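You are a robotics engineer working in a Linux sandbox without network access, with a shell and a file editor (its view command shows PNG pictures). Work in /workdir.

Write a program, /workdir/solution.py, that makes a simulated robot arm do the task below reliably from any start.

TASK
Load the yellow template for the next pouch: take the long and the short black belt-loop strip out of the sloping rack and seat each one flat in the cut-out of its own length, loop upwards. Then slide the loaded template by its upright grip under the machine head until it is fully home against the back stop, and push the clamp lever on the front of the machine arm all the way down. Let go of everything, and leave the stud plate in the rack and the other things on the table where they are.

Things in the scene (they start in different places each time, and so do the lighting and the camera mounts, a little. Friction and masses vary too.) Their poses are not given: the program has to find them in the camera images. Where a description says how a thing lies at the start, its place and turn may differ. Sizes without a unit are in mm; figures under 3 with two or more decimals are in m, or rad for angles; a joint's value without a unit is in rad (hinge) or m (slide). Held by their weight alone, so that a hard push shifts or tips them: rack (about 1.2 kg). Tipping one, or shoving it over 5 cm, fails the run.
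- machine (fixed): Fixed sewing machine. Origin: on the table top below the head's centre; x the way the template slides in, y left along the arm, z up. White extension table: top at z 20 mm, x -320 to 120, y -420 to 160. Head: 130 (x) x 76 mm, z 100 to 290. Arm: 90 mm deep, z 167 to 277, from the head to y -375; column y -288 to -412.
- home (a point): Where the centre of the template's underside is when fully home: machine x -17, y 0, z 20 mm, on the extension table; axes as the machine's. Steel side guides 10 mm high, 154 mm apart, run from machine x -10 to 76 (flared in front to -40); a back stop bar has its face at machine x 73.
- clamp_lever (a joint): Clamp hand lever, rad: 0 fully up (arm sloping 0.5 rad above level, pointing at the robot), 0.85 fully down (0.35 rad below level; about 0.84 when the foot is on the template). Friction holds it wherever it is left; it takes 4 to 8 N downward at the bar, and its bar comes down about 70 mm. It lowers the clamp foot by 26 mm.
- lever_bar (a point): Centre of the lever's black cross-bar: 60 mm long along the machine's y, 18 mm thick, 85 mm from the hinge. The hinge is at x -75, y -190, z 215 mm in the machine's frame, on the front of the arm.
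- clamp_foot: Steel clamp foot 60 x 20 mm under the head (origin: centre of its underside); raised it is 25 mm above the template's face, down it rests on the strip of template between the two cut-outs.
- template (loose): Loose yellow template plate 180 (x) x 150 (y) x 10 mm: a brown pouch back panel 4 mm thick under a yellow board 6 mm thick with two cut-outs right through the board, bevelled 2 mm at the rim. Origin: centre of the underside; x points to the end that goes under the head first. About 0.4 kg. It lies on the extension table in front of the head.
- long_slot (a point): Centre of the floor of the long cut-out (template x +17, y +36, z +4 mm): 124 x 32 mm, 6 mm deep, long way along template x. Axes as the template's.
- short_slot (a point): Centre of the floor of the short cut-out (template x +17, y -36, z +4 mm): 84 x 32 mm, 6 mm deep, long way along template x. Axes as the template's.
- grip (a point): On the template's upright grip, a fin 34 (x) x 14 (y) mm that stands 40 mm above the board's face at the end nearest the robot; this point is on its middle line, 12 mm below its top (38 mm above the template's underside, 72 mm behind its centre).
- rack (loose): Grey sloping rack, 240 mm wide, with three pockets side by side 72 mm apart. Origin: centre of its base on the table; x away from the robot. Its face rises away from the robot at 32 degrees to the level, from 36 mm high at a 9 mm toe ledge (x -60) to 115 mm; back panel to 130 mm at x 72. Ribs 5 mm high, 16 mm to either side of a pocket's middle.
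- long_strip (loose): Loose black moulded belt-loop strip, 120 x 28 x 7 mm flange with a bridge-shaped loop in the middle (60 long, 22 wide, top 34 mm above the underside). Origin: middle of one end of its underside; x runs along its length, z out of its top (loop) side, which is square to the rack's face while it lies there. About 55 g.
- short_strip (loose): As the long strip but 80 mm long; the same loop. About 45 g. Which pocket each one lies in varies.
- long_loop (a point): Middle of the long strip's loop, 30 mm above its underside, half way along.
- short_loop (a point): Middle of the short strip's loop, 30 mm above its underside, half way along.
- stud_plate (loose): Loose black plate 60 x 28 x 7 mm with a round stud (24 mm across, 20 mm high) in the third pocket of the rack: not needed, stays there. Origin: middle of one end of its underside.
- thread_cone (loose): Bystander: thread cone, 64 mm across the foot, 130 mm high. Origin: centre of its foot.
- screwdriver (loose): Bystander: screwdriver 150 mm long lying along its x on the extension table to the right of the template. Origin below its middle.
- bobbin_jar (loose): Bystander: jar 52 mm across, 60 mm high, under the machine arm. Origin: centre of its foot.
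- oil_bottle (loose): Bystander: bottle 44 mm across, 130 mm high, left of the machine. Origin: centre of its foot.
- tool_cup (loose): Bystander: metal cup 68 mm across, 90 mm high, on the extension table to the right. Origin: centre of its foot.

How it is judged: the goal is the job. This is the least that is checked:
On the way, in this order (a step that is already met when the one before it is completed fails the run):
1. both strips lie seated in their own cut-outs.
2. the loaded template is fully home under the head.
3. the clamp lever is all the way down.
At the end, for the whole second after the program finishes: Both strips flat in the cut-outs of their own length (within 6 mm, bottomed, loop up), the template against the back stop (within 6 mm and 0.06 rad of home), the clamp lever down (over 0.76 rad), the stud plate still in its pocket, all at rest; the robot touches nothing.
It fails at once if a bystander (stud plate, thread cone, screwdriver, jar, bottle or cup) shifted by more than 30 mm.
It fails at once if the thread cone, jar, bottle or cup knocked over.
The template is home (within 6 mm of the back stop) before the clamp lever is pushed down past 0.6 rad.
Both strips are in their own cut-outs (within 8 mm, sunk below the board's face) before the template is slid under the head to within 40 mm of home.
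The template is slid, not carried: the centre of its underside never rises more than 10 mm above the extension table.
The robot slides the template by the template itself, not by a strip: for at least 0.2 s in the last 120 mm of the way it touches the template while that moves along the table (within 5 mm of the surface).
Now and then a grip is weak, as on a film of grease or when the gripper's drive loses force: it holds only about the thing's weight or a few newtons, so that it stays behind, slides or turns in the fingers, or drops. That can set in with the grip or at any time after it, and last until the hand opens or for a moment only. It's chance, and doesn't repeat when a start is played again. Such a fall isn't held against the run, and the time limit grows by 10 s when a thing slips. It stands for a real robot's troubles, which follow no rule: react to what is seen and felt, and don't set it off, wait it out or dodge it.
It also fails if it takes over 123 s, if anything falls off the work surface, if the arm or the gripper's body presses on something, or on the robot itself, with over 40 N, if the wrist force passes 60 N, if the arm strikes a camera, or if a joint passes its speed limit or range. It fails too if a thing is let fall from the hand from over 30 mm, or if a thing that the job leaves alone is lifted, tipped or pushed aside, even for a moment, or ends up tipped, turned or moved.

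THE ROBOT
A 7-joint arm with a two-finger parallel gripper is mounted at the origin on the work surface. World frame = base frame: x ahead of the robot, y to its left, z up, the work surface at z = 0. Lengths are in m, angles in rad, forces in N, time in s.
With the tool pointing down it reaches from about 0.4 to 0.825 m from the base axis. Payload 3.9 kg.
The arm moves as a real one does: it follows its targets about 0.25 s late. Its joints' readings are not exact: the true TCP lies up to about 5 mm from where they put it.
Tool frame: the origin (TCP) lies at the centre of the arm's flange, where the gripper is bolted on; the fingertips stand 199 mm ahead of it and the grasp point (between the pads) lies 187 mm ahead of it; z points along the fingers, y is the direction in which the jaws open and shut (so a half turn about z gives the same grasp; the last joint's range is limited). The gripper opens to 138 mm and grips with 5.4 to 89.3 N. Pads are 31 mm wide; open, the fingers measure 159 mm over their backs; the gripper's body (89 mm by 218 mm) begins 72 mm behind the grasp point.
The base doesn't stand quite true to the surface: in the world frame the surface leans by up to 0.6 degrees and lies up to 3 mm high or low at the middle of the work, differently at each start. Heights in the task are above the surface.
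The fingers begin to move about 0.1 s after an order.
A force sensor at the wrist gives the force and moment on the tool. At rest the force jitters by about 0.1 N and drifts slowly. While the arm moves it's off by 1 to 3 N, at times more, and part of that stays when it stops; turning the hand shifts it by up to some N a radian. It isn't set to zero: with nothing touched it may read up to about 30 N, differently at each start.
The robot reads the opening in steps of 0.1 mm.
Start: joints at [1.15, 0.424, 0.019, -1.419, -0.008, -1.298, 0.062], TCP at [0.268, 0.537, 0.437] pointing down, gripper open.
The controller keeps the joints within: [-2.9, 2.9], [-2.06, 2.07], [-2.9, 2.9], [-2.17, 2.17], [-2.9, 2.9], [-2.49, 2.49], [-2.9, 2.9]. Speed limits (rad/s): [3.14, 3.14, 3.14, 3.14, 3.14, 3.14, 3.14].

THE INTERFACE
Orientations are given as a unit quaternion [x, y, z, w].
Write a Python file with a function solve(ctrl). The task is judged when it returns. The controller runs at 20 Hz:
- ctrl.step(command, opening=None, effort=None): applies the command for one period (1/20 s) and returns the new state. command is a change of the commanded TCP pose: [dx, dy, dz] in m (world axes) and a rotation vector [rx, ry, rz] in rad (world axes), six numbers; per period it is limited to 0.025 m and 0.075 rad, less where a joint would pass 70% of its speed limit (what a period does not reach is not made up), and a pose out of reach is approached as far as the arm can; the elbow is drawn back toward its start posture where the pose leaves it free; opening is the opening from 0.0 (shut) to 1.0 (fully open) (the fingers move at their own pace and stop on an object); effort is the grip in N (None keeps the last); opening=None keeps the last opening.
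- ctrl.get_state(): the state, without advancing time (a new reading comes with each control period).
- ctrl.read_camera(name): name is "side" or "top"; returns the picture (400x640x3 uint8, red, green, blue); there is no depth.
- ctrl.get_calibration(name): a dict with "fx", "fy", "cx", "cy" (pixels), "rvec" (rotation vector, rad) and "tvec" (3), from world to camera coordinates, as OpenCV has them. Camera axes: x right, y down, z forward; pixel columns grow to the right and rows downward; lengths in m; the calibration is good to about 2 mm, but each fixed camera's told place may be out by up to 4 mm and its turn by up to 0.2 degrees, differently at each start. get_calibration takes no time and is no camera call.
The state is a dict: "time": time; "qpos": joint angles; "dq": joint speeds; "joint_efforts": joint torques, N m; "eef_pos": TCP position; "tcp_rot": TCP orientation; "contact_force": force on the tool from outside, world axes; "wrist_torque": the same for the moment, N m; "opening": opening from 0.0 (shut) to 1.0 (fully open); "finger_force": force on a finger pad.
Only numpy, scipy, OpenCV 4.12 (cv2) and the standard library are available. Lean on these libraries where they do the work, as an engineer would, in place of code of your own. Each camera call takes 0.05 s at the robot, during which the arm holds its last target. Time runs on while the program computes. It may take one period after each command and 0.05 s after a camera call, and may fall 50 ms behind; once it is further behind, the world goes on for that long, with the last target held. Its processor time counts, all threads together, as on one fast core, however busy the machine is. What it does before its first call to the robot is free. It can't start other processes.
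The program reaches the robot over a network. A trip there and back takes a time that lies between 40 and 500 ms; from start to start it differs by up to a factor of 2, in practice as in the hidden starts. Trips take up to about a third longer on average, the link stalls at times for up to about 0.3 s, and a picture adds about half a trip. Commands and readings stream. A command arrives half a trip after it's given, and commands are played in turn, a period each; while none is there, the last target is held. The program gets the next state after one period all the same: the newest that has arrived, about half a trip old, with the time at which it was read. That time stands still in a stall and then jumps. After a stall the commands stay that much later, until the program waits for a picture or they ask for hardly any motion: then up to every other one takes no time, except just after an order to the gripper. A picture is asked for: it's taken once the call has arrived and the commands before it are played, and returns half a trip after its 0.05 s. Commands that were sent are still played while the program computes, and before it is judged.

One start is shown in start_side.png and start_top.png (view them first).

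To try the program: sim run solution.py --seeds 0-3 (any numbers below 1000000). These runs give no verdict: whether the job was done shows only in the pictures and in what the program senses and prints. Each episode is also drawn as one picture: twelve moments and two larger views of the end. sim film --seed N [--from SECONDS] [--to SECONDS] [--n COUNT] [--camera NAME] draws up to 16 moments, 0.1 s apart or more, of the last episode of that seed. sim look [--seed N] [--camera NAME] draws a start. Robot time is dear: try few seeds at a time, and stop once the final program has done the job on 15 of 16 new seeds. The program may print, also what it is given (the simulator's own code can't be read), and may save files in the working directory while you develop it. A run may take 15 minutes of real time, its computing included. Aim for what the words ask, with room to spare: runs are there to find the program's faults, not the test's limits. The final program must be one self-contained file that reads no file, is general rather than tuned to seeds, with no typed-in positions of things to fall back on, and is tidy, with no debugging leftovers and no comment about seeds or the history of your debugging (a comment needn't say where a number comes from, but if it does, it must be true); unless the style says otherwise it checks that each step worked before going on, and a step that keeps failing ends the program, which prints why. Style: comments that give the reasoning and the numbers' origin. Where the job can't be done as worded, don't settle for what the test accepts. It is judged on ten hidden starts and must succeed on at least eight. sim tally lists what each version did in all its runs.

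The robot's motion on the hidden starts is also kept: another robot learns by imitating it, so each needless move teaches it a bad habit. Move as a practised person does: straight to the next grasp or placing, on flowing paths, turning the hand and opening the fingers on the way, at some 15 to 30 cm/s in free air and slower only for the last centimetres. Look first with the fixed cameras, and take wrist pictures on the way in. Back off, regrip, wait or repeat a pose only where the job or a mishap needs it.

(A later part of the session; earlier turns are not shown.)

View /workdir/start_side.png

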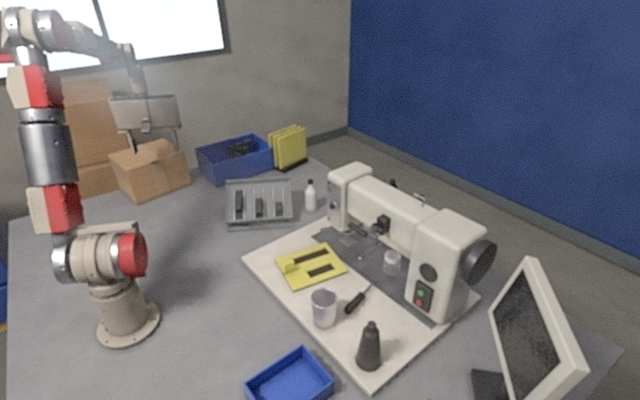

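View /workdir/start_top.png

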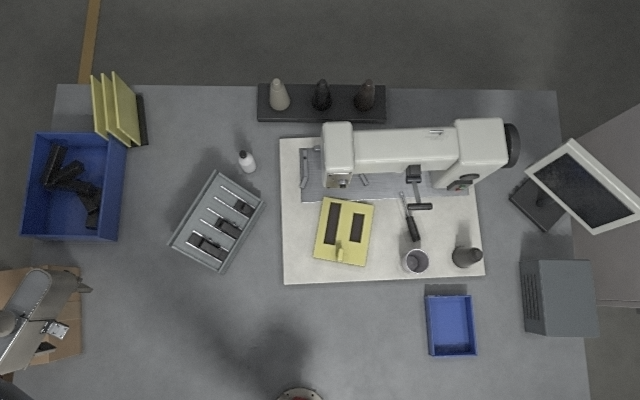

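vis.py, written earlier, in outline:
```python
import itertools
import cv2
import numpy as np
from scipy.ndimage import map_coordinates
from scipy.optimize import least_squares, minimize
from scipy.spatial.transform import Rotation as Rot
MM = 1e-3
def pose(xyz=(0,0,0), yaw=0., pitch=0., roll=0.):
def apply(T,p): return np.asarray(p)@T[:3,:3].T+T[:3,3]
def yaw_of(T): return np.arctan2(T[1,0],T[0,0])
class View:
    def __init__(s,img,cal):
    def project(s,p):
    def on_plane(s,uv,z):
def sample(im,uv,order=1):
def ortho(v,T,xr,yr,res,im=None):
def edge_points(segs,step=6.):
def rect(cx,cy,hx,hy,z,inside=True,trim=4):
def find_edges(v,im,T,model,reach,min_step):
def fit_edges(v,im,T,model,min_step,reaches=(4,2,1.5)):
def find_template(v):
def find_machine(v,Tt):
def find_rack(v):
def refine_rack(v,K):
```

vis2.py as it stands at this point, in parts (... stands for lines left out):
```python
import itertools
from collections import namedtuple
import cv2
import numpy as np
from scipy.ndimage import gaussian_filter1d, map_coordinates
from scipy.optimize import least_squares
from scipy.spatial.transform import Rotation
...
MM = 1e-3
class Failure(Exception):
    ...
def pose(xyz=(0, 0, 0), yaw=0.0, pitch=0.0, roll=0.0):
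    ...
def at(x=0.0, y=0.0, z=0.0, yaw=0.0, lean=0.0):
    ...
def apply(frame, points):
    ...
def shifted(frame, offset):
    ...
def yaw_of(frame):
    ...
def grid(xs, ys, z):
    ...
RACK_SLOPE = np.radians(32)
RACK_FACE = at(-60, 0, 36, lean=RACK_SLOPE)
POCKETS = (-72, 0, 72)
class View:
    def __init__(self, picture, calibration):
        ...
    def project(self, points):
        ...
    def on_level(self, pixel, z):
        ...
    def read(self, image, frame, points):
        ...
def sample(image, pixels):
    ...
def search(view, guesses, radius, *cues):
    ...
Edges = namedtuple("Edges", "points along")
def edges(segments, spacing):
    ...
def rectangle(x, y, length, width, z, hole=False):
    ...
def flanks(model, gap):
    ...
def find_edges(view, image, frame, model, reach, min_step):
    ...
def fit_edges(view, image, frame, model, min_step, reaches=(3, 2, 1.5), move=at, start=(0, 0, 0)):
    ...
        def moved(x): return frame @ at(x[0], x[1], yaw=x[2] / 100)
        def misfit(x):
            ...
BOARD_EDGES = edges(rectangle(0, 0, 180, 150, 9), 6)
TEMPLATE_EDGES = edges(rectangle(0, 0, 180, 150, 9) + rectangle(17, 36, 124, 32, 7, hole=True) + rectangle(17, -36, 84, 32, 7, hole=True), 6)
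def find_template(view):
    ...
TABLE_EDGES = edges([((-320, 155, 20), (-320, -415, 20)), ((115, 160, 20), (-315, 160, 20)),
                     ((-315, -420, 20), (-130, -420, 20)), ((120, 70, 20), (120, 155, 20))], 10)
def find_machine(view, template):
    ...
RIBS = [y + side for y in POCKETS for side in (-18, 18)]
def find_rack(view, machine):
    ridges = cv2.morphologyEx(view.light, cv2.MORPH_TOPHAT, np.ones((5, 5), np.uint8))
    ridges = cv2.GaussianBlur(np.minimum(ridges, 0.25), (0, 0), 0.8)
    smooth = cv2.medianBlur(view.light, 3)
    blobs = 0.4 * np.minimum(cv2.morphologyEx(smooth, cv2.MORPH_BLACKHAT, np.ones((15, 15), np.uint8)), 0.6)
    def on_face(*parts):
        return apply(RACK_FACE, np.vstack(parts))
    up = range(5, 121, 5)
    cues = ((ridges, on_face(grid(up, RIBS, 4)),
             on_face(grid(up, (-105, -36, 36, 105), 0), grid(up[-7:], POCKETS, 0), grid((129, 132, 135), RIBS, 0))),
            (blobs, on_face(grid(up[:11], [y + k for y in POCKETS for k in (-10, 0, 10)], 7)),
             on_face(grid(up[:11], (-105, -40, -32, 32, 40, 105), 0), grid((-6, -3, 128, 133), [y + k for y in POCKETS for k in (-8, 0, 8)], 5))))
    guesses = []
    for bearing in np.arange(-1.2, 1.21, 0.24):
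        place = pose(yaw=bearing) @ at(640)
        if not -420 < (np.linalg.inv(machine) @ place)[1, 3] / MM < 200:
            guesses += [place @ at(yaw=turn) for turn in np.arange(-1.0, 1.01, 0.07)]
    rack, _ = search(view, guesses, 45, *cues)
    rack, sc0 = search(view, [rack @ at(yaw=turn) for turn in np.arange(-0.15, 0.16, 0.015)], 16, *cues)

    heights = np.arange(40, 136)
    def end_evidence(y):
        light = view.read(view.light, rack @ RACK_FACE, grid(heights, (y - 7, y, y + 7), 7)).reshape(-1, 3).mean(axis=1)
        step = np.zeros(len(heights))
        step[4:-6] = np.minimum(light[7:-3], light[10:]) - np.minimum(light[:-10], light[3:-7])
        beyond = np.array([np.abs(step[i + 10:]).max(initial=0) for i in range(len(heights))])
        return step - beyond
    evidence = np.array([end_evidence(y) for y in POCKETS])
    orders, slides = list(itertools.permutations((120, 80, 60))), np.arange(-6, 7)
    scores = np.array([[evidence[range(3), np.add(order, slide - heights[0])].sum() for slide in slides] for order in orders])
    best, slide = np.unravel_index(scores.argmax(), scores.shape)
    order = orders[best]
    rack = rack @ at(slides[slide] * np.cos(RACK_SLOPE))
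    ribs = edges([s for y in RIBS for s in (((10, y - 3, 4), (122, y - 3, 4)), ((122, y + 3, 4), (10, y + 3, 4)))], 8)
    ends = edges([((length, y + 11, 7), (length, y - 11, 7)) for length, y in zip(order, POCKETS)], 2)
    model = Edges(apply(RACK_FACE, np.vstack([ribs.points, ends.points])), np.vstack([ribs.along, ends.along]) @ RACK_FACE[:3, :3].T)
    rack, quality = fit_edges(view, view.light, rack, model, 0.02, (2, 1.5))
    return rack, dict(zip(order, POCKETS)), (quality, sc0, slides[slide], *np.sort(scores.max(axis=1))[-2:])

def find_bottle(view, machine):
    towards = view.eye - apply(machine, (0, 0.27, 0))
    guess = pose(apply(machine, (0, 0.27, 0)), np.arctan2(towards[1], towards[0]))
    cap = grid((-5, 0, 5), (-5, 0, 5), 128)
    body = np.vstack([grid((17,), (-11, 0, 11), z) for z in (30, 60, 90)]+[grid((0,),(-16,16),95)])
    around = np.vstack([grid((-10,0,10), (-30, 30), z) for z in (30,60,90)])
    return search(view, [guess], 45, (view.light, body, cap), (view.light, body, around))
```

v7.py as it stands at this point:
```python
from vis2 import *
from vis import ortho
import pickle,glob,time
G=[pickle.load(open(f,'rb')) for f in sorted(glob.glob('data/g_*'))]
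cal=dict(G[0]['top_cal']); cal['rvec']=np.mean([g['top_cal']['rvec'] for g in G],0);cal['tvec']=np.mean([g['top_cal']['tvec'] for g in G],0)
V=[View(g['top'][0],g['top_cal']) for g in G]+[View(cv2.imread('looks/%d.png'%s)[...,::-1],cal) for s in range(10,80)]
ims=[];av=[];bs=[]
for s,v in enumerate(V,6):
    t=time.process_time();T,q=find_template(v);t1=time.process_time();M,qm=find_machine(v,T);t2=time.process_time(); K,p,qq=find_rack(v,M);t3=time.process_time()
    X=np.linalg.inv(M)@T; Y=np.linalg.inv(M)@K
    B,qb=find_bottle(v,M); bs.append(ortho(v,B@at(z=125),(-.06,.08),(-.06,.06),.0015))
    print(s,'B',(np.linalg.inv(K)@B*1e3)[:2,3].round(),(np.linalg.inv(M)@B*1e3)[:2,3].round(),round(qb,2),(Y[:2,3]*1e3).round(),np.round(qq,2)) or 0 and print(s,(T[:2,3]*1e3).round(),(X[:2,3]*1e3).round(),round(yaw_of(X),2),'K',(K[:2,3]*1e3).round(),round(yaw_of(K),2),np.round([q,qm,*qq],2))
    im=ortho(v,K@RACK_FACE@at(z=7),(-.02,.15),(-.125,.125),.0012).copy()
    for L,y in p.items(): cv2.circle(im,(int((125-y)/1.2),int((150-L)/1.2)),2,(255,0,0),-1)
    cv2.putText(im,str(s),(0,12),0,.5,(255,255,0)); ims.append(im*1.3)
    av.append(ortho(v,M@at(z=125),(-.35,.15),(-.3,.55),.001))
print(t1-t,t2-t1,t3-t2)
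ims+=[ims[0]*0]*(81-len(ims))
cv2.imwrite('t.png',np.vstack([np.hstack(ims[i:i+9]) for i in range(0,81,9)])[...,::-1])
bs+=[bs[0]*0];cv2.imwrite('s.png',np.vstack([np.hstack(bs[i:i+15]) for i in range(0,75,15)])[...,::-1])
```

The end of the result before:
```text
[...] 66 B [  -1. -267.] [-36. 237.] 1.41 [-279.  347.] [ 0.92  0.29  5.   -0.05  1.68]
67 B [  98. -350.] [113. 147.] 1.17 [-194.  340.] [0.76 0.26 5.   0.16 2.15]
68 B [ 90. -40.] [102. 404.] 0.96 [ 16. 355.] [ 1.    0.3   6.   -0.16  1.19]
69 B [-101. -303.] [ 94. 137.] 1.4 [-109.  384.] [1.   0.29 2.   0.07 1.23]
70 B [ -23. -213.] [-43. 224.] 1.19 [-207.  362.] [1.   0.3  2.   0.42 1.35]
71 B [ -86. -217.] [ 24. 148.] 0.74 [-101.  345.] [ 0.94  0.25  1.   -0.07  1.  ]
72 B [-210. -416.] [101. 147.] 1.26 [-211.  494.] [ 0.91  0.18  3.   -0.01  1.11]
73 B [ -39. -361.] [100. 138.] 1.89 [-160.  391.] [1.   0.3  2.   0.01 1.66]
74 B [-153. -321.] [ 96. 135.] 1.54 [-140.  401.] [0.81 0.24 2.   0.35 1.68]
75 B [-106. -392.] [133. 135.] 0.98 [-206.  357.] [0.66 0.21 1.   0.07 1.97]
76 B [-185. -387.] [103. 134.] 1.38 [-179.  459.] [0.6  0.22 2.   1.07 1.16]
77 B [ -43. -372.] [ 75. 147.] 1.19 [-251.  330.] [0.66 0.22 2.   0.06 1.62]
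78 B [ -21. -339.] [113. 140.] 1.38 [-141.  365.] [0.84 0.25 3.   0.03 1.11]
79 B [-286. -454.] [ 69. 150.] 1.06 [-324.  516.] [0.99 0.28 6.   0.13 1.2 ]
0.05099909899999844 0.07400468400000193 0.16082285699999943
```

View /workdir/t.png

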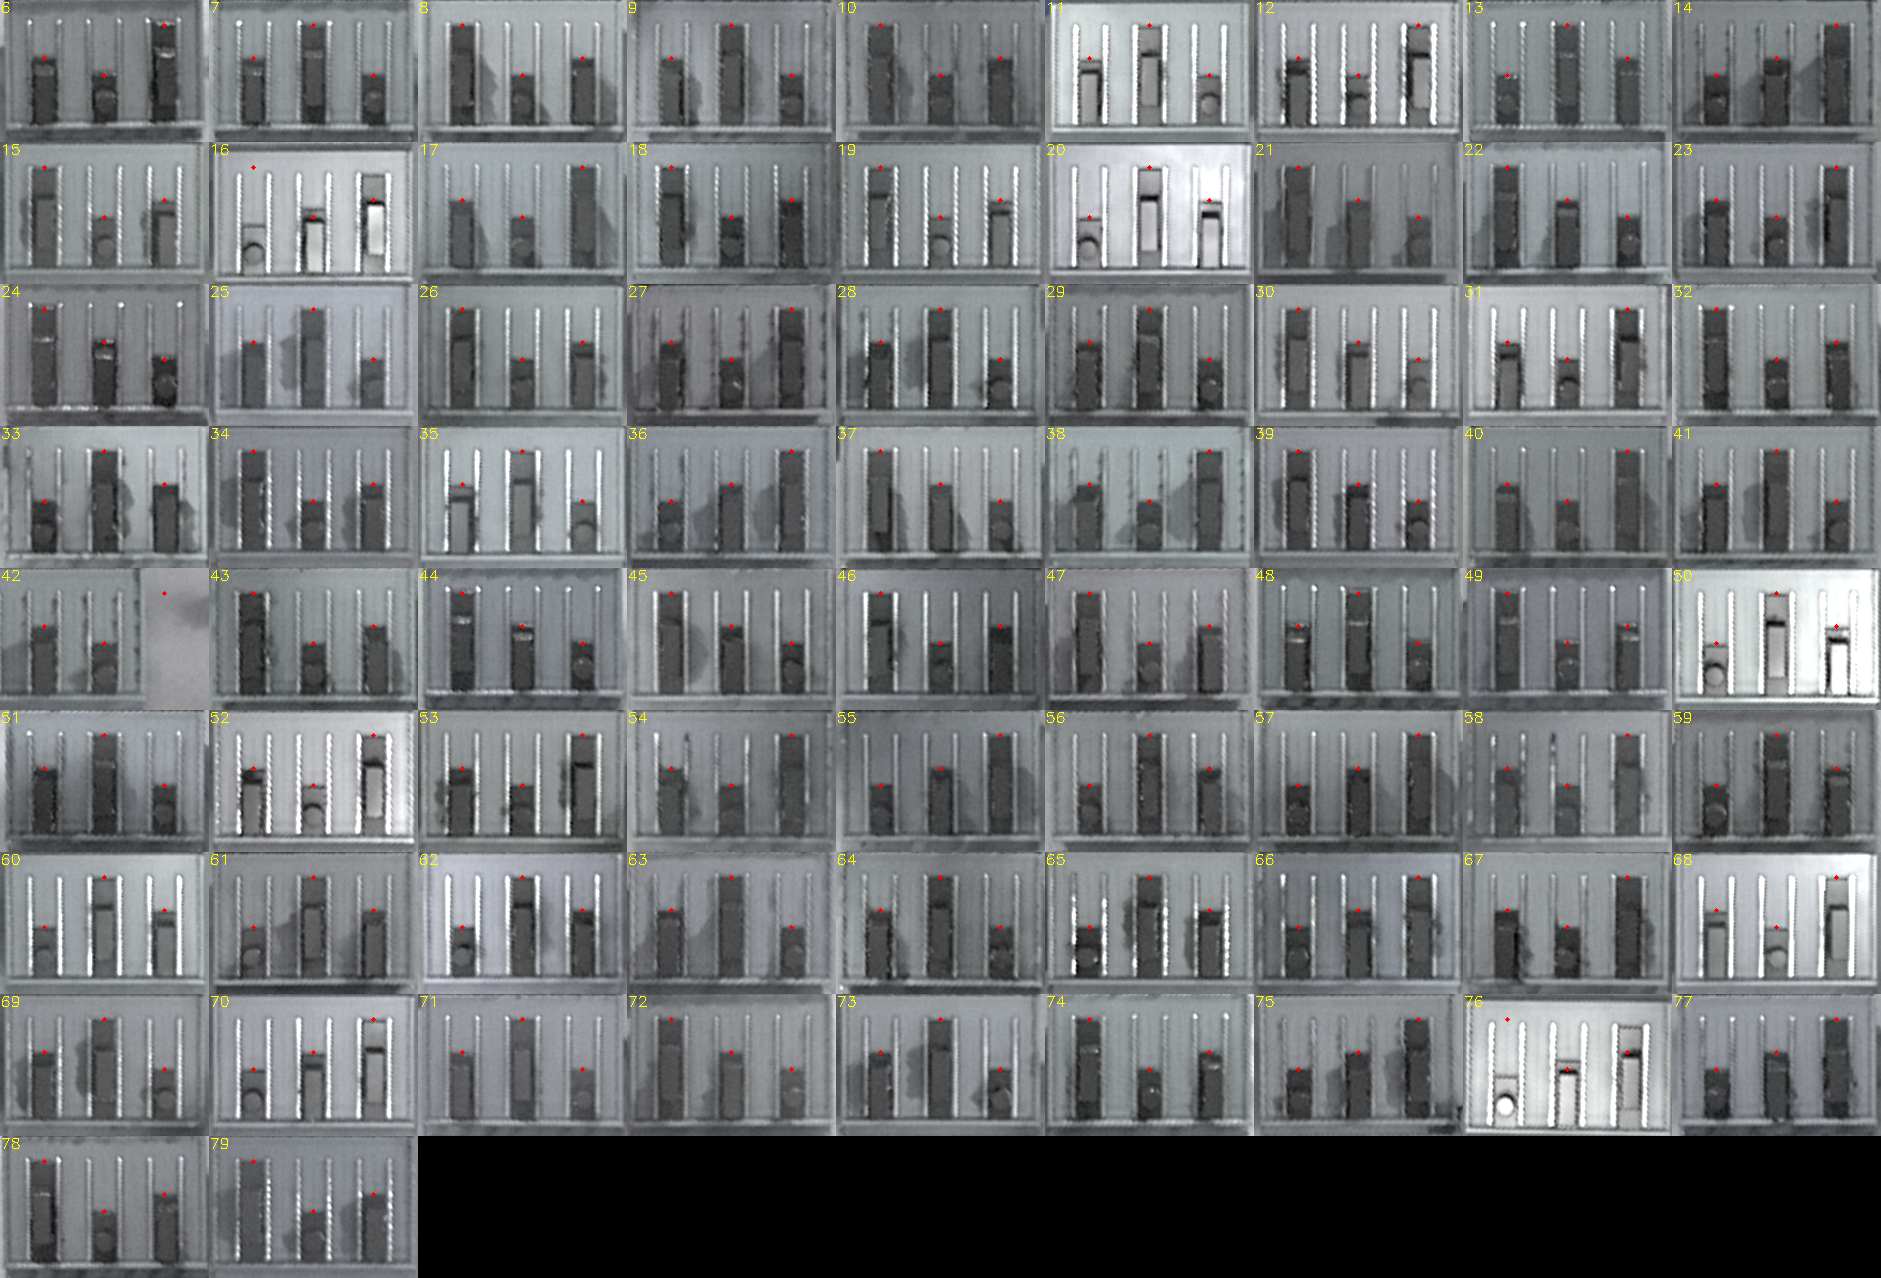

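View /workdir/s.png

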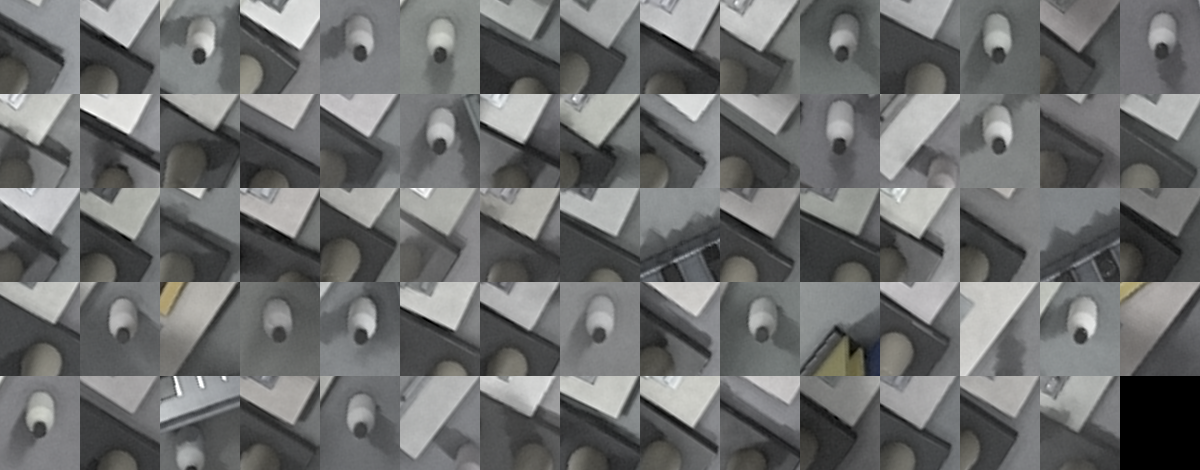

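```bash
cd /workdir; python3 - <<'E'
s=open('vis2.py').read()
s=s.replace("at(640)","at(610)").replace("search(view, guesses, 45, *cues)","search(view, guesses, 55, *cues)")
s=s.replace("""        step[4:-6] = np.minimum(light[7:-3], light[10:]) - np.minimum(light[:-10], light[3:-7])
        beyond = np.array([np.abs(step[i + 10:]).max(initial=0) for i in range(len(heights))])
        return step - beyond""","""        step[4:-6] = np.minimum(light[7:-3], light[10:]) - np.minimum(light[:-10], light[3:-7])
        step = np.tanh(step / 0.3)
        beyond = np.array([np.abs(step[i + 10:]).max(initial=0) for i in range(len(heights))])
        return step - beyond""").replace("slides = list(itertools.permutations((120, 80, 60))), np.arange(-6, 7)","slides = list(itertools.permutations((120, 80, 60))), np.arange(-4, 9)")
s=s[:s.index("def find_bottle")]+'''
def find_bottle(view, machine):
    spots = apply(machine, grid(range(-160, 161, 3), range(195, 420, 3), 0))
    towards = view.eye - spots.mean(axis=0)
    facing = pose(yaw=np.arctan2(towards[1], towards[0]))
    light = cv2.GaussianBlur(view.light, (0, 0), 1.0)
    def read(*points):
        return sample(light, view.project(spots[:, None] + apply(facing, np.array(points) * MM)))
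    body = read((17, 0, 50), (17, -8, 80), (17, 8, 80))
    cap = read((0, 0, 128))[:, 0]
    sides = read((0, -32, 60), (0, 32, 60))
    beyond = read((-18, 0, 128), (0, -18, 128), (0, 18, 128))
    score = np.minimum(body.min(axis=1) - sides.max(axis=1), 0.5) + np.minimum(beyond.min(axis=1) - cap, 0.5)
    return pose(spots[score.argmax()],yaw_of(facing)), score.max()
'''
open('vis2.py','w').write(s)
E
python3 v7.py 2>&1 | grep -v WARN >o.txt; cut -c1-100 o.txt
python3 - <<'E'
import cv2,numpy as np
L=[cv2.resize(cv2.imread('looks/%d.png'%s)[90:290,130:370],None,fx=2,fy=2,interpolation=cv2.INTER_CUBIC) for s in (44,49,68,30,45,53,25,71)]
cv2.imwrite('u.png',np.vstack([np.hstack(L[:4]),np.hstack(L[4:])]))
E
```

View /workdir/u.png

View /workdir/s.png

```text
6 B [ 68. -35.] [-49. 366.] 0.53 [-114.  326.] [ 0.66  0.2  -3.   -0.24  1.08]
7 B [ -94. -150.] [-58. 237.] 0.52 [-154.  386.] [0.87 0.25 0.   0.44 2.36]
8 B [ -67. -185.] [-10. 228.] 0.86 [-130.  384.] [1.   0.29 3.   0.25 2.74]
9 B [-100. -263.] [-19. 228.] 0.88 [-210.  435.] [0.91 0.23 1.   0.05 2.55]
10 B [  10. -281.] [-34. 285.] 0.7 [-299.  380.] [0.81 0.2  0.   0.03 2.51]
11 B [-139. -217.] [-13. 246.] 0.75 [-144.  468.] [0.99 0.29 4.   0.47 2.6 ]
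12 B [ -87. -178.] [-28. 273.] 0.75 [-168.  414.] [0.98 0.29 5.   0.51 2.62]
13 B [-159. -152.] [-115.  219.] 0.4 [-226.  408.] [0.87 0.24 1.   0.3  2.39]
14 B [ 133. -245.] [  2. 300.] 0.44 [-266.  378.] [0.81 0.22 3.   0.03 2.67]
15 B [-107. -195.] [-25. 210.] 0.5 [-187.  363.] [1.   0.26 4.   0.13 2.55]
16 B [ -97. -204.] [ 47. 234.] 0.81 [-109.  397.] [ 1.    0.21 -4.    0.5   1.35]
17 B [-157. -201.] [-25. 243.] 0.58 [-159.  460.] [ 0.84  0.2   5.   -0.06  2.63]
18 B [ -69. -294.] [-13. 282.] 0.88 [-287.  410.] [0.94 0.28 2.   0.16 2.6 ]
19 B [-127. -266.] [-79. 237.] 0.71 [-297.  435.] [1.   0.29 1.   0.19 2.54]
20 B [  20. -193.] [ 53. 291.] 0.65 [-103.  407.] [0.99 0.26 3.   0.68 2.64]
21 B [-213. -383.] [ 74. 195.] 0.45 [-294.  432.] [0.78 0.15 2.   0.03 2.47]
22 B [ -77. -400.] [101. 201.] 0.49 [-196.  480.] [0.83 0.25 1.   0.68 2.75]
23 B [ 66. -47.] [-160.  408.] 0.43 [-225.  359.] [ 1.    0.3   2.   -0.01  2.67]
24 B [ 68. -39.] [-160.  393.] 0.51 [-226.  351.] [0.71 0.22 1.   0.38 2.08]
25 B [ -1. -41.] [-55. 339.] 0.52 [-90. 359.] [0.99 0.26 2.   0.05 2.65]
26 B [ -43. -163.] [ 68. 288.] 0.89 [-47. 412.] [1.   0.3  1.   0.16 2.68]
27 B [  66. -110.] [-148.  333.] 0.33 [-274.  357.] [ 0.81  0.22  3.   -0.09  2.64]
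28 B [  40. -211.] [-34. 270.] 0.38 [-245.  305.] [0.99 0.29 0.   0.28 2.7 ]
29 B [ -33. -382.] [ 74. 240.] 0.31 [-283.  381.] [0.93 0.26 1.   0.45 2.35]
30 B [-118.  -85.] [-49. 240.] 0.57 [-57. 385.] [ 1.    0.3   4.   -0.09  2.59]
31 B [ 112. -200.] [107. 315.] 0.72 [-122.  319.] [0.91 0.29 3.   0.32 2.74]
32 B [66. -4.] [-94. 372.] 0.52 [-122.  312.] [0.86 0.25 1.   0.28 2.78]
33 B [ 102. -221.] [ 11. 303.] 0.84 [-230.  338.] [0.75 0.28 3.   0.13 2.71]
34 B [-137. -250.] [  8. 261.] 0.43 [-155.  495.] [ 1.    0.3   0.   -0.2   2.63]
35 B [  45. -234.] [ 50. 252.] 0.61 [-155.  373.] [0.89 0.28 6.   0.63 2.48]
36 B [ 65. -39.] [-136.  402.] 0.51 [-200.  360.] [ 0.95  0.22  3.   -0.12  2.54]
37 B [-145. -146.] [-64. 237.] 0.58 [-108.  438.] [0.97 0.28 1.   0.13 2.7 ]
38 B [  95. -214.] [ 35. 291.] 0.45 [-186.  369.] [ 0.8   0.21  2.   -0.03  2.69]
39 B [-149. -202.] [-67. 291.] 0.39 [-203.  502.] [ 1.    0.32  4.   -0.08  2.64]
40 B [   8. -172.] [-22. 255.] 0.55 [-170.  343.] [0.94 0.24 2.   0.63 2.59]
41 B [  2. -39.] [-160.  381.] 0.5 [-198.  392.] [0.96 0.26 0.   0.03 2.54]
42 B [  65. -106.] [-148.  351.] 0.41 [-273.  351.] [ 0.98  0.24  4.   -0.06  2.54]
43 B [ -79. -202.] [-34. 297.] 0.83 [-195.  443.] [ 0.85  0.26  2.   -0.06  2.73]
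44 B [ -4. -34.] [ -1. 414.] 0.46 [-25. 438.] [ 0.84  0.23 -3.    0.3   1.63]
45 B [ -85. -179.] [ 29. 216.] 0.94 [-77. 383.] [ 1.    0.31  4.   -0.09  2.58]
46 B [ -24. -176.] [-37. 246.] 0.78 [-152.  381.] [1.   0.32 2.   0.2  2.66]
47 B [-198. -308.] [-13. 237.] 0.18 [-302.  462.] [0.96 0.26 2.   0.19 2.65]
48 B [ -4. -43.] [-157.  333.] 0.4 [-188.  363.] [ 0.85  0.25 -2.   -0.07  1.38]
49 B [ -55. -217.] [155. 222.] 0.94 [ -5. 378.] [ 0.99  0.26 -2.    0.1   1.35]
50 B [ -67. -192.] [-43. 213.] 0.76 [-172.  370.] [ 0.89  0.24  8.   -0.16  2.59]
51 B [-119. -262.] [-94. 306.] 0.7 [-318.  486.] [0.88 0.25 0.   0.66 2.49]
52 B [-106. -268.] [-43. 225.] 0.72 [-257.  418.] [0.99 0.29 3.   0.23 2.66]
53 B [-26.  37.] [-130.  348.] 0.52 [-85. 347.] [0.99 0.33 4.   0.46 2.73]
54 B [  41. -210.] [-25. 312.] 0.66 [-229.  375.] [ 0.87  0.22  2.   -0.    2.67]
55 B [  16. -186.] [-16. 228.] 0.92 [-178.  320.] [ 0.99  0.28  1.   -0.1   2.59]
56 B [ -68. -170.] [-25. 324.] 1.0 [-164.  444.] [ 1.    0.28  3.   -0.06  2.49]
57 B [-167. -225.] [-19. 228.] 0.8 [-171.  464.] [1.   0.3  1.   0.35 2.56]
58 B [  28. -252.] [ 11. 279.] 0.55 [-233.  348.] [ 0.87  0.25  5.   -0.17  2.54]
59 B [ 68. -90.] [-100.  384.] 0.5 [-210.  361.] [0.72 0.22 3.   0.5  2.47]
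60 B [ -50. -222.] [ 11. 231.] 0.71 [-132.  408.] [1.   0.31 0.   0.37 2.59]
61 B [ 119. -267.] [ 80. 384.] 0.48 [-212.  380.] [1.   0.22 3.   0.03 2.49]
62 B [ -93. -230.] [-37. 246.] 0.79 [-198.  435.] [1.   0.34 1.   0.13 2.8 ]
63 B [-194. -427.] [146. 195.] 0.3 [-223.  483.] [0.74 0.19 2.   0.45 2.63]
64 B [-103. -289.] [-10. 222.] 0.86 [-262.  397.] [ 0.8   0.23  4.   -0.04  2.45]
65 B [-111. -309.] [-13. 231.] 0.47 [-235.  473.] [0.91 0.32 5.   0.1  2.68]
66 B [  -4. -261.] [-43. 237.] 0.77 [-279.  347.] [ 0.92  0.28  5.   -0.02  2.62]
67 B [ 104. -186.] [  8. 273.] 0.7 [-194.  340.] [ 0.76  0.26  4.   -0.06  2.79]
68 B [ 2. 97.] [-61. 414.] 0.47 [ 16. 355.] [1.   0.29 4.   0.52 2.56]
69 B [-20. -31.] [-94. 351.] 0.41 [-109.  384.] [ 1.    0.28  1.   -0.02  2.48]
70 B [ -25. -214.] [-43. 222.] 0.61 [-207.  362.] [1.   0.29 6.   0.36 2.48]
71 B [-20. -45.] [-76. 303.] 0.42 [-101.  345.] [ 0.94  0.25  0.   -0.11  2.3 ]
72 B [-102. -133.] [-124.  351.] 0.4 [-211.  494.] [0.9  0.18 1.   0.07 2.28]
73 B [ -5. -35.] [-136.  366.] 0.5 [-160.  391.] [ 1.    0.29  1.   -0.05  2.66]
74 B [-100. -293.] [ 92. 195.] 0.47 [-140.  401.] [0.81 0.23 4.   0.89 2.63]
75 B [ 66. -37.] [-151.  408.] 0.69 [-206.  357.] [ 0.66  0.21  0.   -0.04  2.68]
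76 B [-153. -240.] [-19. 231.] 0.77 [-173.  470.] [0.42 0.22 8.   0.39 0.52]
77 B [  19. -116.] [-136.  303.] 0.49 [-251.  330.] [0.66 0.22 1.   0.26 2.66]
78 B [65. -9.] [-94. 411.] 0.43 [-141.  365.] [0.84 0.25 3.   0.09 2.37]
79 B [-187. -285.] [-79. 279.] 0.43 [-324.  516.] [0.99 0.27 4.   0.24 2.47]
0.04951455599999832 0.07298476200000081 0.1571518619999992
```

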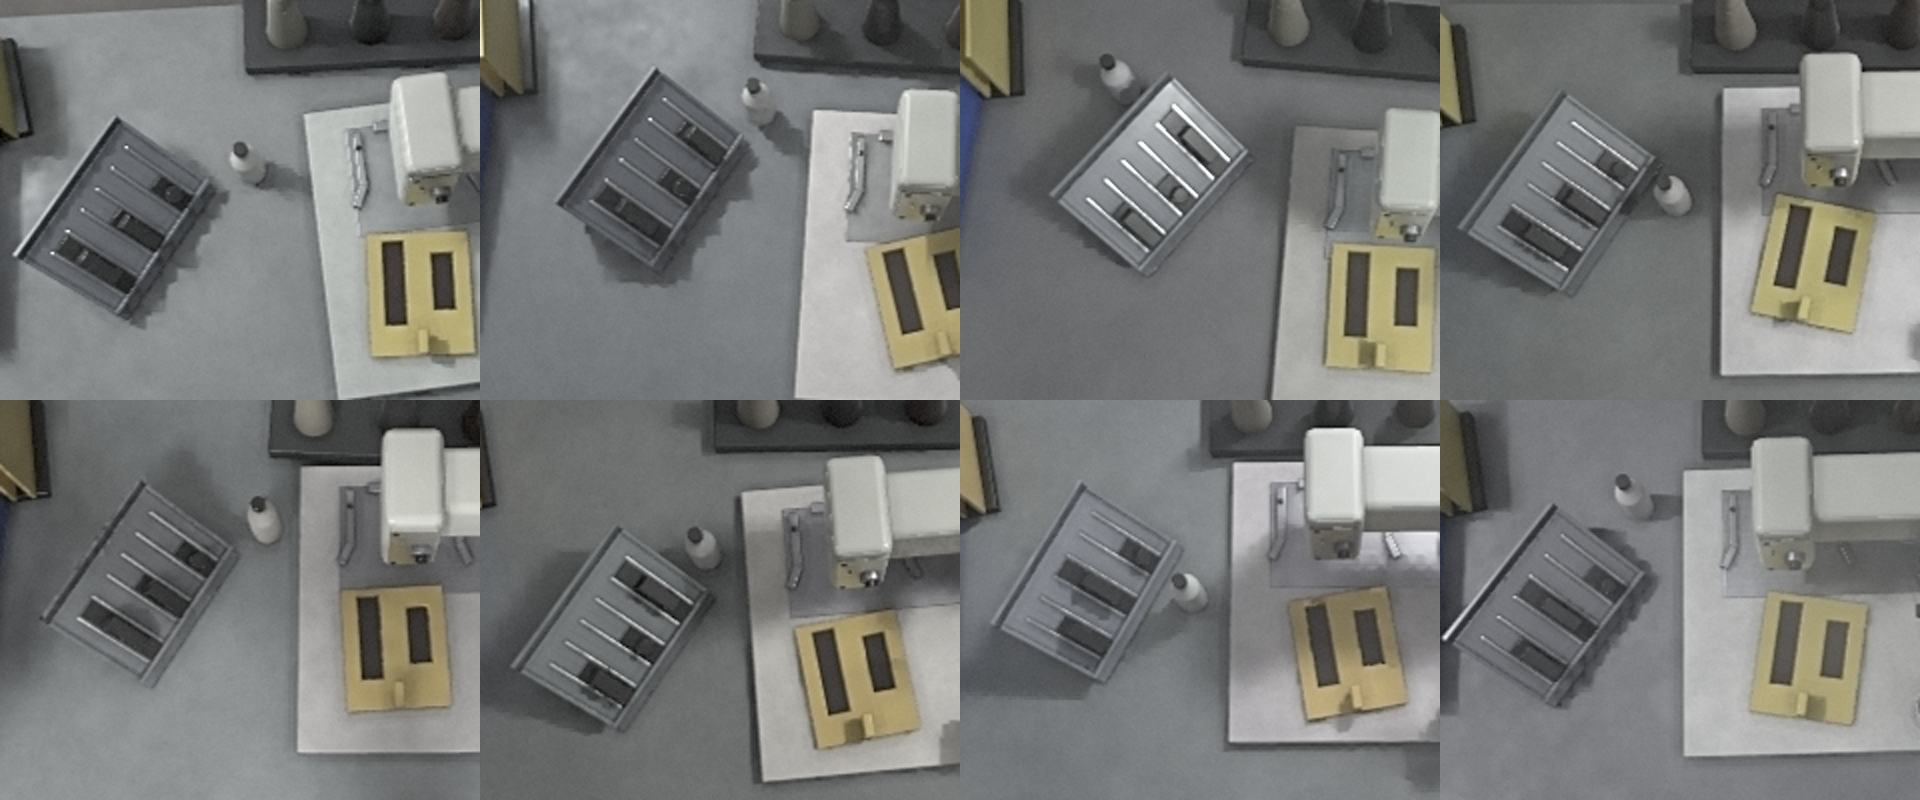

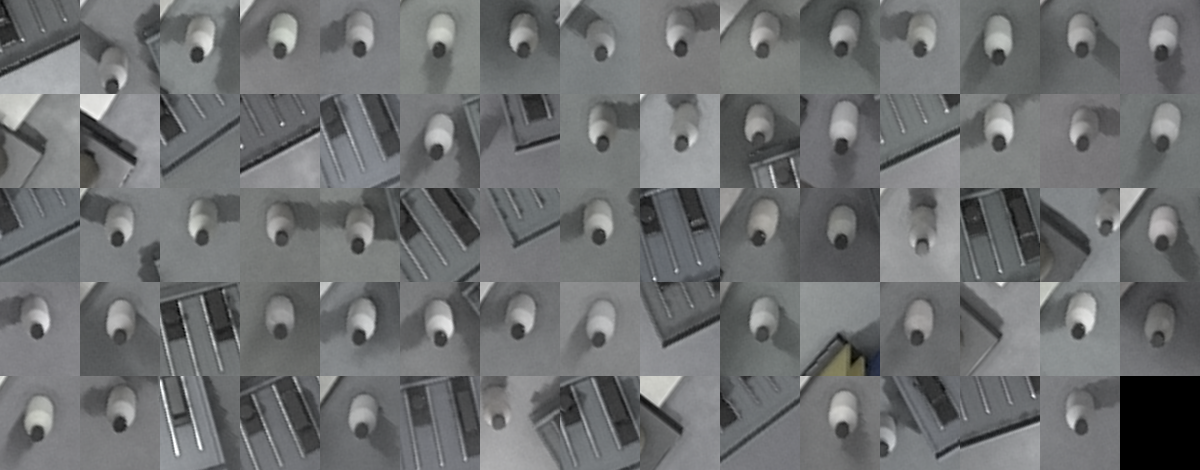

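```bash
cd /workdir; python3 - <<'E'
s=open('vis2.py').read()
s=s[:s.index("def find_bottle")]+'''
def find_bottle(view, machine, rack):
    spots = apply(machine, grid(range(-200, 161, 3), range(180, 420, 3), 0))
    in_rack = np.abs(apply(np.linalg.inv(rack), spots) / MM - (5, 0, 0))
    spots = spots[(in_rack[:, 0] > 85) | (in_rack[:, 1] > 135)]
    towards = view.eye - spots.mean(axis=0)
    facing = pose(yaw=np.arctan2(towards[1], towards[0]))
    def ring(radius, z, angles):
        points = np.array([(radius * np.cos(a), radius * np.sin(a), z) for a in np.radians(angles)]) * MM
        return sample(view.light, view.project(spots[:, None] + apply(facing, points)))
    cap = ring(5, 128, range(0, 360, 90)).max(axis=1)
    around = np.sort(ring(17, 128, range(0, 360, 36)), axis=1)[:, 1]
    shoulder = ring(16, 98, (-50, 0, 50)).min(axis=1)
    score = np.minimum(around - cap, 0.5) + 0.5 * (shoulder - cap)
    return pose(spots[score.argmax()],yaw_of(facing)), score.max()
'''
s=s.replace("np.arange(-4, 9)","np.arange(-6, 13)")
open('vis2.py','w').write(s)
E
sed -i 's/find_bottle(v,M)/find_bottle(v,M,K)/' v7.py; python3 v7.py 2>&1 | grep -v WARN >o.txt; awk '{print}' o.txt | cut -c1-100 | awk 'NR%1==0' | grep -E '^(16|76|25|30|44|48|49|20|50|68) '; awk -F'[][]' '{printf "%s ",$5}' o.txt
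cat > v9.py <<'E'
from vis import *
import pickle,glob
rows=[];Q=[];P=[];RR=[]
for n,f in enumerate(sorted(glob.glob('data/e1_*'))):
    d=pickle.load(open(f,'rb')); r=[]
    for t in ('high120','hover120'):
        p=d['pics'][t]; v=View(*p['side']); h=p['hand']; H=pose(h[:3],*h[3:])@pose(pitch=-np.pi/2,roll=0)@pose(roll=np.pi/2)
        H=pose(h[:3],*h[3:]); X=np.eye(4); X[:3,0]=[0,0,1];X[:3,1]=[-1,0,0];X[:3,2]=[0,-1,0]
        im=ortho(v,H@X,(-.04,.24),(-.12,.12),.0005)[:560,:480].copy()*1.3
        for z in range(-20,240,20):
            for x in range(-100,101,20): cv2.circle(im,(int((120+x)/.5),int((240-z)/.5)),1+(x==0 or z%100==0),(255,0,0),-1)
        r.append(im)
    for cam in('side','top'):
        v=View(*d['pics']['start'][cam]); 
        if cam=='side': X2=X@pose((0,0,.012)); im=ortho(v,d['M']@X2,(.02,.30),(-.04,.2),.0005)[:560,:480].copy()*1.3
        else: im=ortho(v,d['M']@pose((0,0,.18)),(-.2,.08),(-.12,.12),.0005)[:560,:480].copy()*1.3
        for z in range(0,560,40):
            for x in range(0,480,40): cv2.circle(im,(x,z),1,(255,0,0),-1)
        r.append(im)
    rows.append(np.hstack(r))
    for l in d['log'][::5]: Q.append(l[2]['qpos']);P.append(l[2]['eef_pos']);RR.append(l[2]['tcp_rot'])
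cv2.imwrite('u.png',np.vstack(rows)[...,::-1])
Q,P,RR=np.array(Q),np.array(P),Rot.from_quat(RR)
def fk(q,x,sg):
    R=Rot.identity(len(q)); p=np.zeros((len(q),3))
    for i,ax in enumerate('zyzyzyz'):
        p=p+R.apply([x[2*i],0,x[2*i+1]]); R=R*Rot.from_euler(ax,sg[i]*q[:,i])
    return p,R
best=None
import itertools
for sg in itertools.product((1,-1),repeat=6):
    sg=(1,)+sg; _,R=fk(Q,np.zeros(14),sg); E=R.inv()*RR; e=(E*E[0].inv()).magnitude().mean()
    if best is None or e<best[0]: best=(e,sg,E[0].as_rotvec())
print(best)
r=least_squares(lambda x:np.r_[(fk(Q,x,best[1])[0]-P).ravel(),1e-3*x],np.zeros(14)); print(r.x.round(4).reshape(-1,2),np.abs(r.fun).max())
q0=np.array([[1.15, 0.424, 0.019, -1.419, -0.008, -1.298, 0.062]]); p,R=fk(q0,r.x,best[1]); print(p,Rot.from_matrix((R*Rot.from_rotvec(best[2])).as_matrix()[0]@np.diag([1,-1,-1])).as_euler('ZYX'))
W=P-RR.apply([0,0,r.x[13]]); 
for i in np.argsort(Q[:,3])[::12]: print(Q[i,3].round(3),np.hypot(*W[i,:2]).round(3),W[i,2].round(3))
E
python3 v9.py 2>&1 | grep -v WARN
```

View /workdir/u.png

View /workdir/s.png

```text
16 B [-106. -196.] [ 37. 228.] 0.71 [-109.  397.] [ 1.    0.21 -6.    0.77  2.24]
20 B [  21. -191.] [ 52. 294.] 0.74 [-103.  407.] [0.99 0.26 3.   0.68 2.64]
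25 B [-130.  -53.] [-104.  219.] 0.53 [-90. 359.] [0.99 0.26 2.   0.05 2.65]
30 B [-107.  -31.] [-89. 279.] 0.4 [-57. 385.] [ 1.    0.3   4.   -0.03  2.59]
44 B [-110. -170.] [ 37. 246.] 0.67 [-25. 438.] [ 0.84  0.23 -3.    0.3   1.63]
48 B [  65. -265.] [ 61. 252.] 0.82 [-188.  363.] [ 0.85  0.25 -2.    0.08  1.38]
49 B [ -63. -172.] [112. 237.] 0.55 [ -5. 378.] [ 0.99  0.26 -2.    0.1   1.35]
50 B [ -64. -192.] [-41. 216.] 0.69 [-172.  370.] [0.89 0.24 8.   0.29 2.59]
68 B [-82.   3.] [-35. 291.] 0.14 [ 16. 355.] [1.   0.29 4.   0.52 2.56]
76 B [-137. -235.] [-23. 231.] 0.82 [-182.  452.] [ 0.74  0.22 -6.    0.58  1.47]
 0.53   0.74   0.88   0.87   0.84   0.93   0.56   0.63   0.73   0.62   0.71   0.82   0.84   0.64   0.74   0.43   0.37   0.75   0.63   0.53   0.85   0.57   0.64   0.63   0.4   0.9   0.75   0.96   0.63   0.69   0.53   0.85   0.72   0.5   0.83   0.48   0.53   0.92   0.67   0.92   0.9   0.28   0.82   0.55   0.69   0.86   0.52   0.74   0.75   0.88   0.95   0.86   0.87   0.33   0.59   0.62   0.83   0.4   0.95   0.44   0.84   0.94   0.14   0.66   0.68   0.54   0.36   0.58   0.49   0.67   0.82   0.73   0.78   0.68   (np.float64(4.719870034790829e-16), (1, 1, 1, -1, 1, -1, 1), array([ 2.31616267e-16,  1.53956695e-16, -3.14159265e+00]))
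[[ 0.0342  0.1541]
 [ 0.0131  0.1541]
 [-0.0667  0.264 ]
 [ 0.0759  0.264 ]
 [ 0.17    0.2124]
 [-0.1298  0.2124]
 [ 0.0688  0.1904]] 0.031043833039178056
[[0.2579437  0.52256047 0.44217497]] [ 1.10746812e+00 -6.60710824e-04  1.52016604e-04]
-2.156 0.363 0.448
-2.149 0.365 0.435
-2.059 0.381 0.494
-1.988 0.424 0.532
-1.872 0.444 0.543
-1.857 0.475 0.475
-1.85 0.523 0.435
-1.846 0.505 0.413
-1.84 0.506 0.415
-1.835 0.505 0.415
-1.824 0.481 0.512
-1.799 0.505 0.499
-1.781 0.517 0.528
-1.742 0.569 0.426
-1.727 0.568 0.438
-1.7 0.569 0.45
-1.684 0.586 0.431
-1.665 0.556 0.542
-1.649 0.546 0.575
-1.579 0.577 0.512
-1.432 0.63 0.563
```

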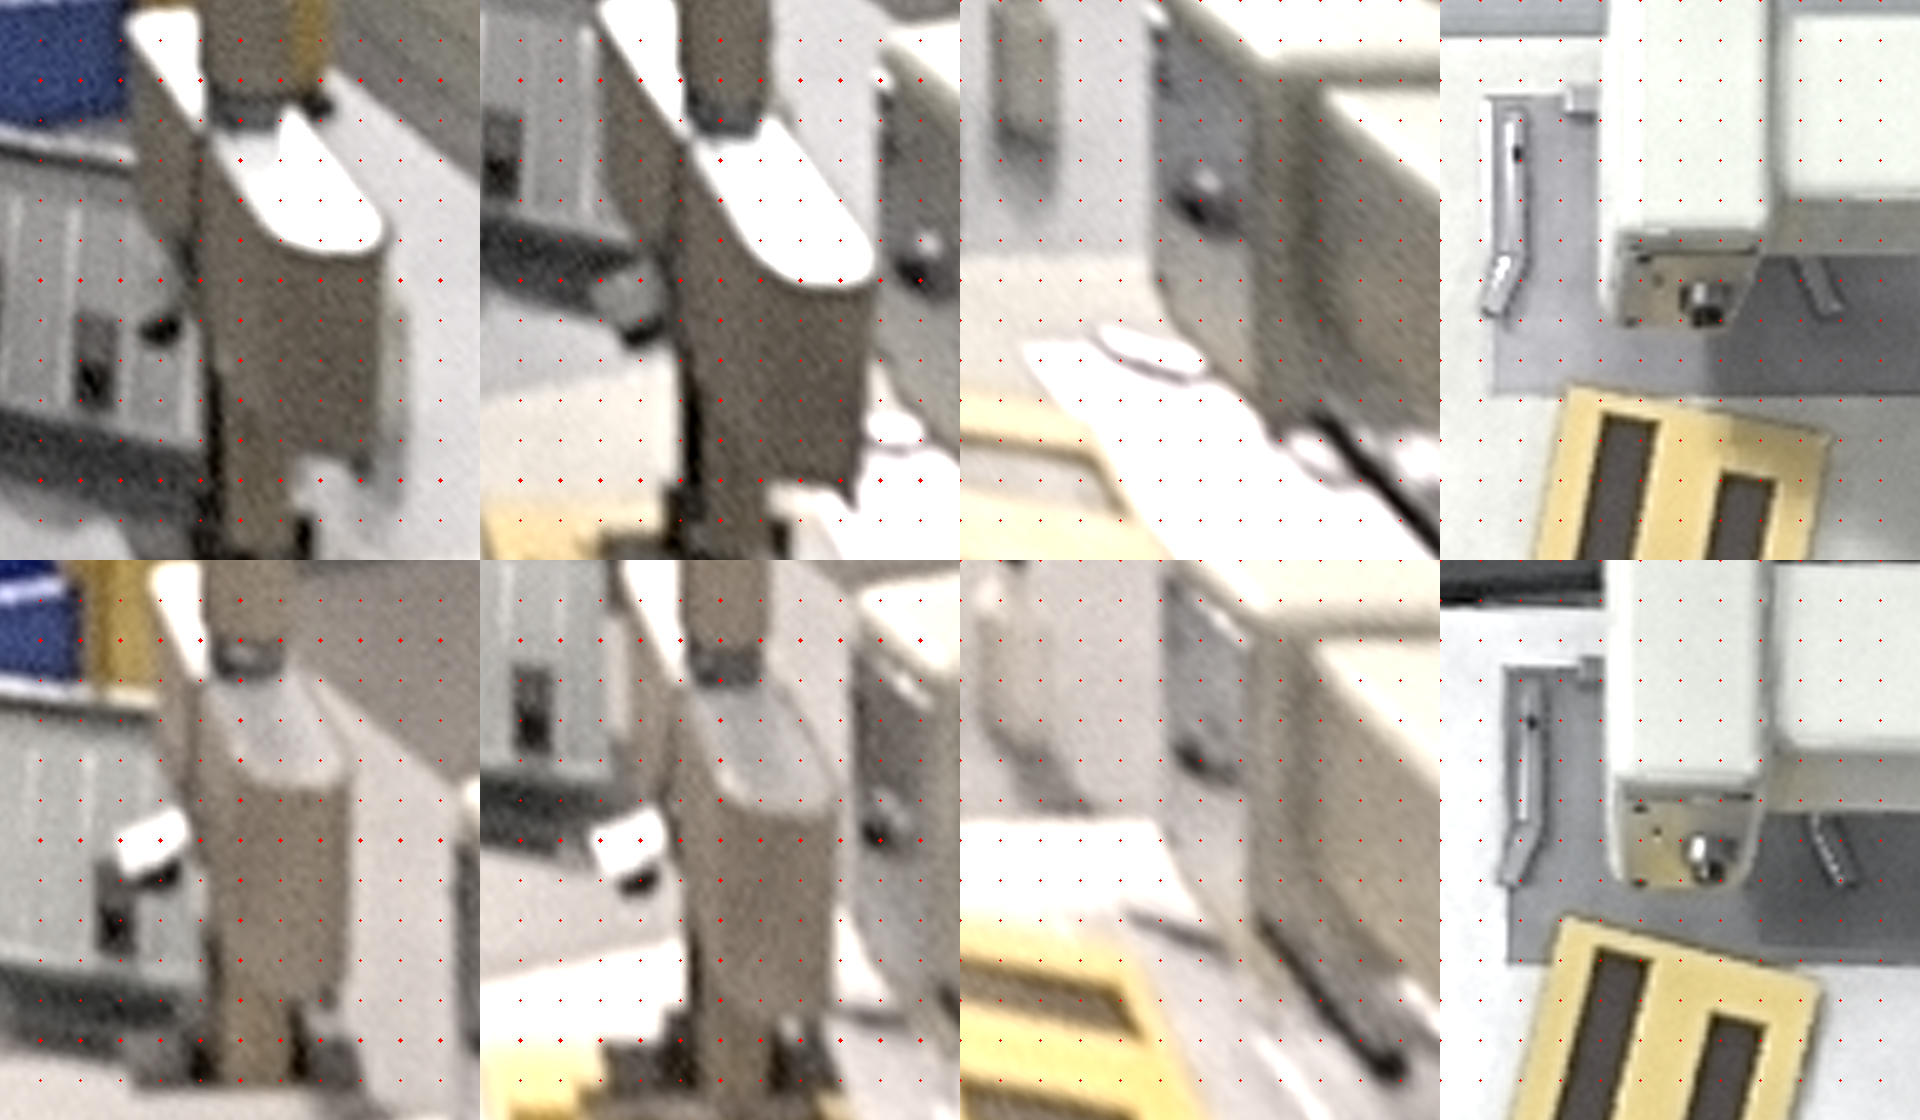

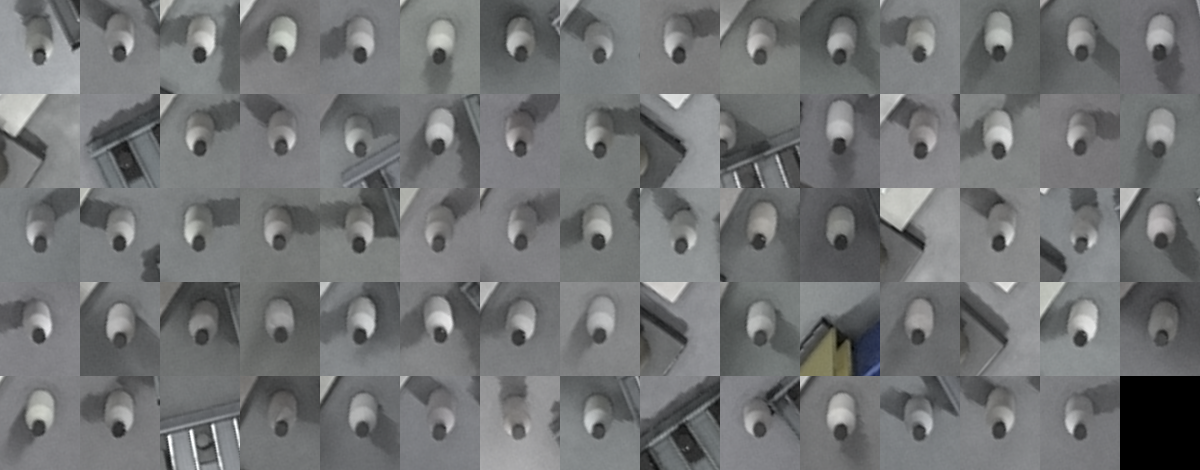

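```bash
cd /workdir; cat > kin.py <<'E'
from vis import *
import pickle,glob
np.set_printoptions(suppress=True,linewidth=200)
Q=[];P=[];RR=[]
for f in sorted(glob.glob('data/e1_*')):
    for l in pickle.load(open(f,'rb'))['log'][::5]: Q.append(l[2]['qpos']);P.append(l[2]['eef_pos']);RR.append(l[2]['tcp_rot'])
Q,P,RR=np.array(Q),np.array(P),Rot.from_quat(RR)
sg=(1,1,1,-1,1,-1,1)
def fk(q,x):
    R=Rot.identity(len(q)); p=np.zeros((len(q),3)); ps=[]
    for i,ax in enumerate('zyzyzyz'):
        R=R*Rot.from_euler(ax,sg[i]*q[:,i]); p=p+R.apply(x[3*i:3*i+3]); ps.append(p)
    return p,R,ps
free=[0,1,2,4,6,7,8,10,12,13,14,16,18,19,20]
free=[0,2,6,7,8,12,13,14,18,19,20,1]
def full(y): x=np.zeros(21); x[free]=y; return x
r=least_squares(lambda y:np.r_[(fk(Q,full(y))[0]-P).ravel(),1e-5*y],np.zeros(len(free))); print(full(r.x).round(4).reshape(-1,3),np.abs(r.fun).max())
r=least_squares(lambda y:np.r_[(fk(Q,y)[0]-P).ravel(),1e-5*y],np.zeros(21)); print(r.x.round(4).reshape(-1,3),np.abs(r.fun).max())
q0=np.array([[1.15, 0.424, 0.019, -1.419, -0.008, -1.298, 0.062]]); print(fk(q0,r.x)[0])
for i in np.argsort(Q[:,3])[:60:4]: print(Q[i].round(2),P[i].round(3))
E
python3 kin.py
```

```text
[[ 0.      0.0656  0.2339]
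 [ 0.      0.      0.    ]
 [ 0.     -0.057   0.5019]
 [ 0.      0.      0.    ]
 [-0.     -0.0414  0.4061]
 [ 0.      0.      0.    ]
 [-0.     -0.      0.1441]] 5.0189999997806216e-06
[[ 0.      0.0328  0.2339]
 [-0.      0.0328  0.251 ]
 [ 0.     -0.0285  0.2509]
 [-0.     -0.0285  0.2031]
 [ 0.     -0.0207  0.2031]
 [-0.     -0.0207  0.0721]
 [-0.     -0.      0.0721]] 2.5095000015850268e-06
[[0.26783185 0.53690836 0.43760923]]
[ 0.11  0.22  0.13 -2.16  0.8  -0.49 -1.46] [0.414 0.126 0.286]
[ 0.12  0.33  0.15 -2.16  0.96 -0.41 -1.63] [0.425 0.144 0.243]
[ 0.13  0.17  0.14 -2.15  0.63 -0.49 -1.2 ] [0.412 0.126 0.306]
[ 0.16  0.26  0.07 -2.15  0.88 -0.48 -1.54] [0.417 0.127 0.273]
[ 0.36  0.21 -0.2  -2.11  0.46 -0.51 -0.83] [0.417 0.075 0.305]
[ 0.07  0.28  0.45 -2.07  0.35 -0.36 -0.83] [0.454 0.22  0.292]
[ 0.43  0.25 -0.32 -2.06  0.33 -0.59 -0.57] [0.43  0.047 0.312]
[ 0.14  0.41  0.42 -2.06  0.49 -0.26 -1.01] [0.463 0.249 0.24 ]
[ 0.15  0.41  0.4  -2.05  0.51 -0.27 -1.04] [0.463 0.249 0.24 ]
[ 0.34  0.21  0.04 -1.99 -0.   -0.68 -0.02] [0.452 0.146 0.348]
[ 0.38  0.36 -0.45 -1.9   0.25 -0.8  -0.26] [ 0.467 -0.019  0.321]
[ 0.12  0.36 -0.05 -1.89  0.53 -0.62 -1.09] [0.521 0.055 0.306]
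[ 0.58  0.25 -0.11 -1.87  0.32 -0.75 -0.79] [0.44  0.232 0.365]
[ 0.4   0.39 -0.06 -1.87  0.43 -0.52 -0.78] [0.513 0.186 0.3  ]
[ 0.4   0.38 -0.35 -1.86  0.24 -0.75 -0.28] [0.499 0.034 0.32 ]
```

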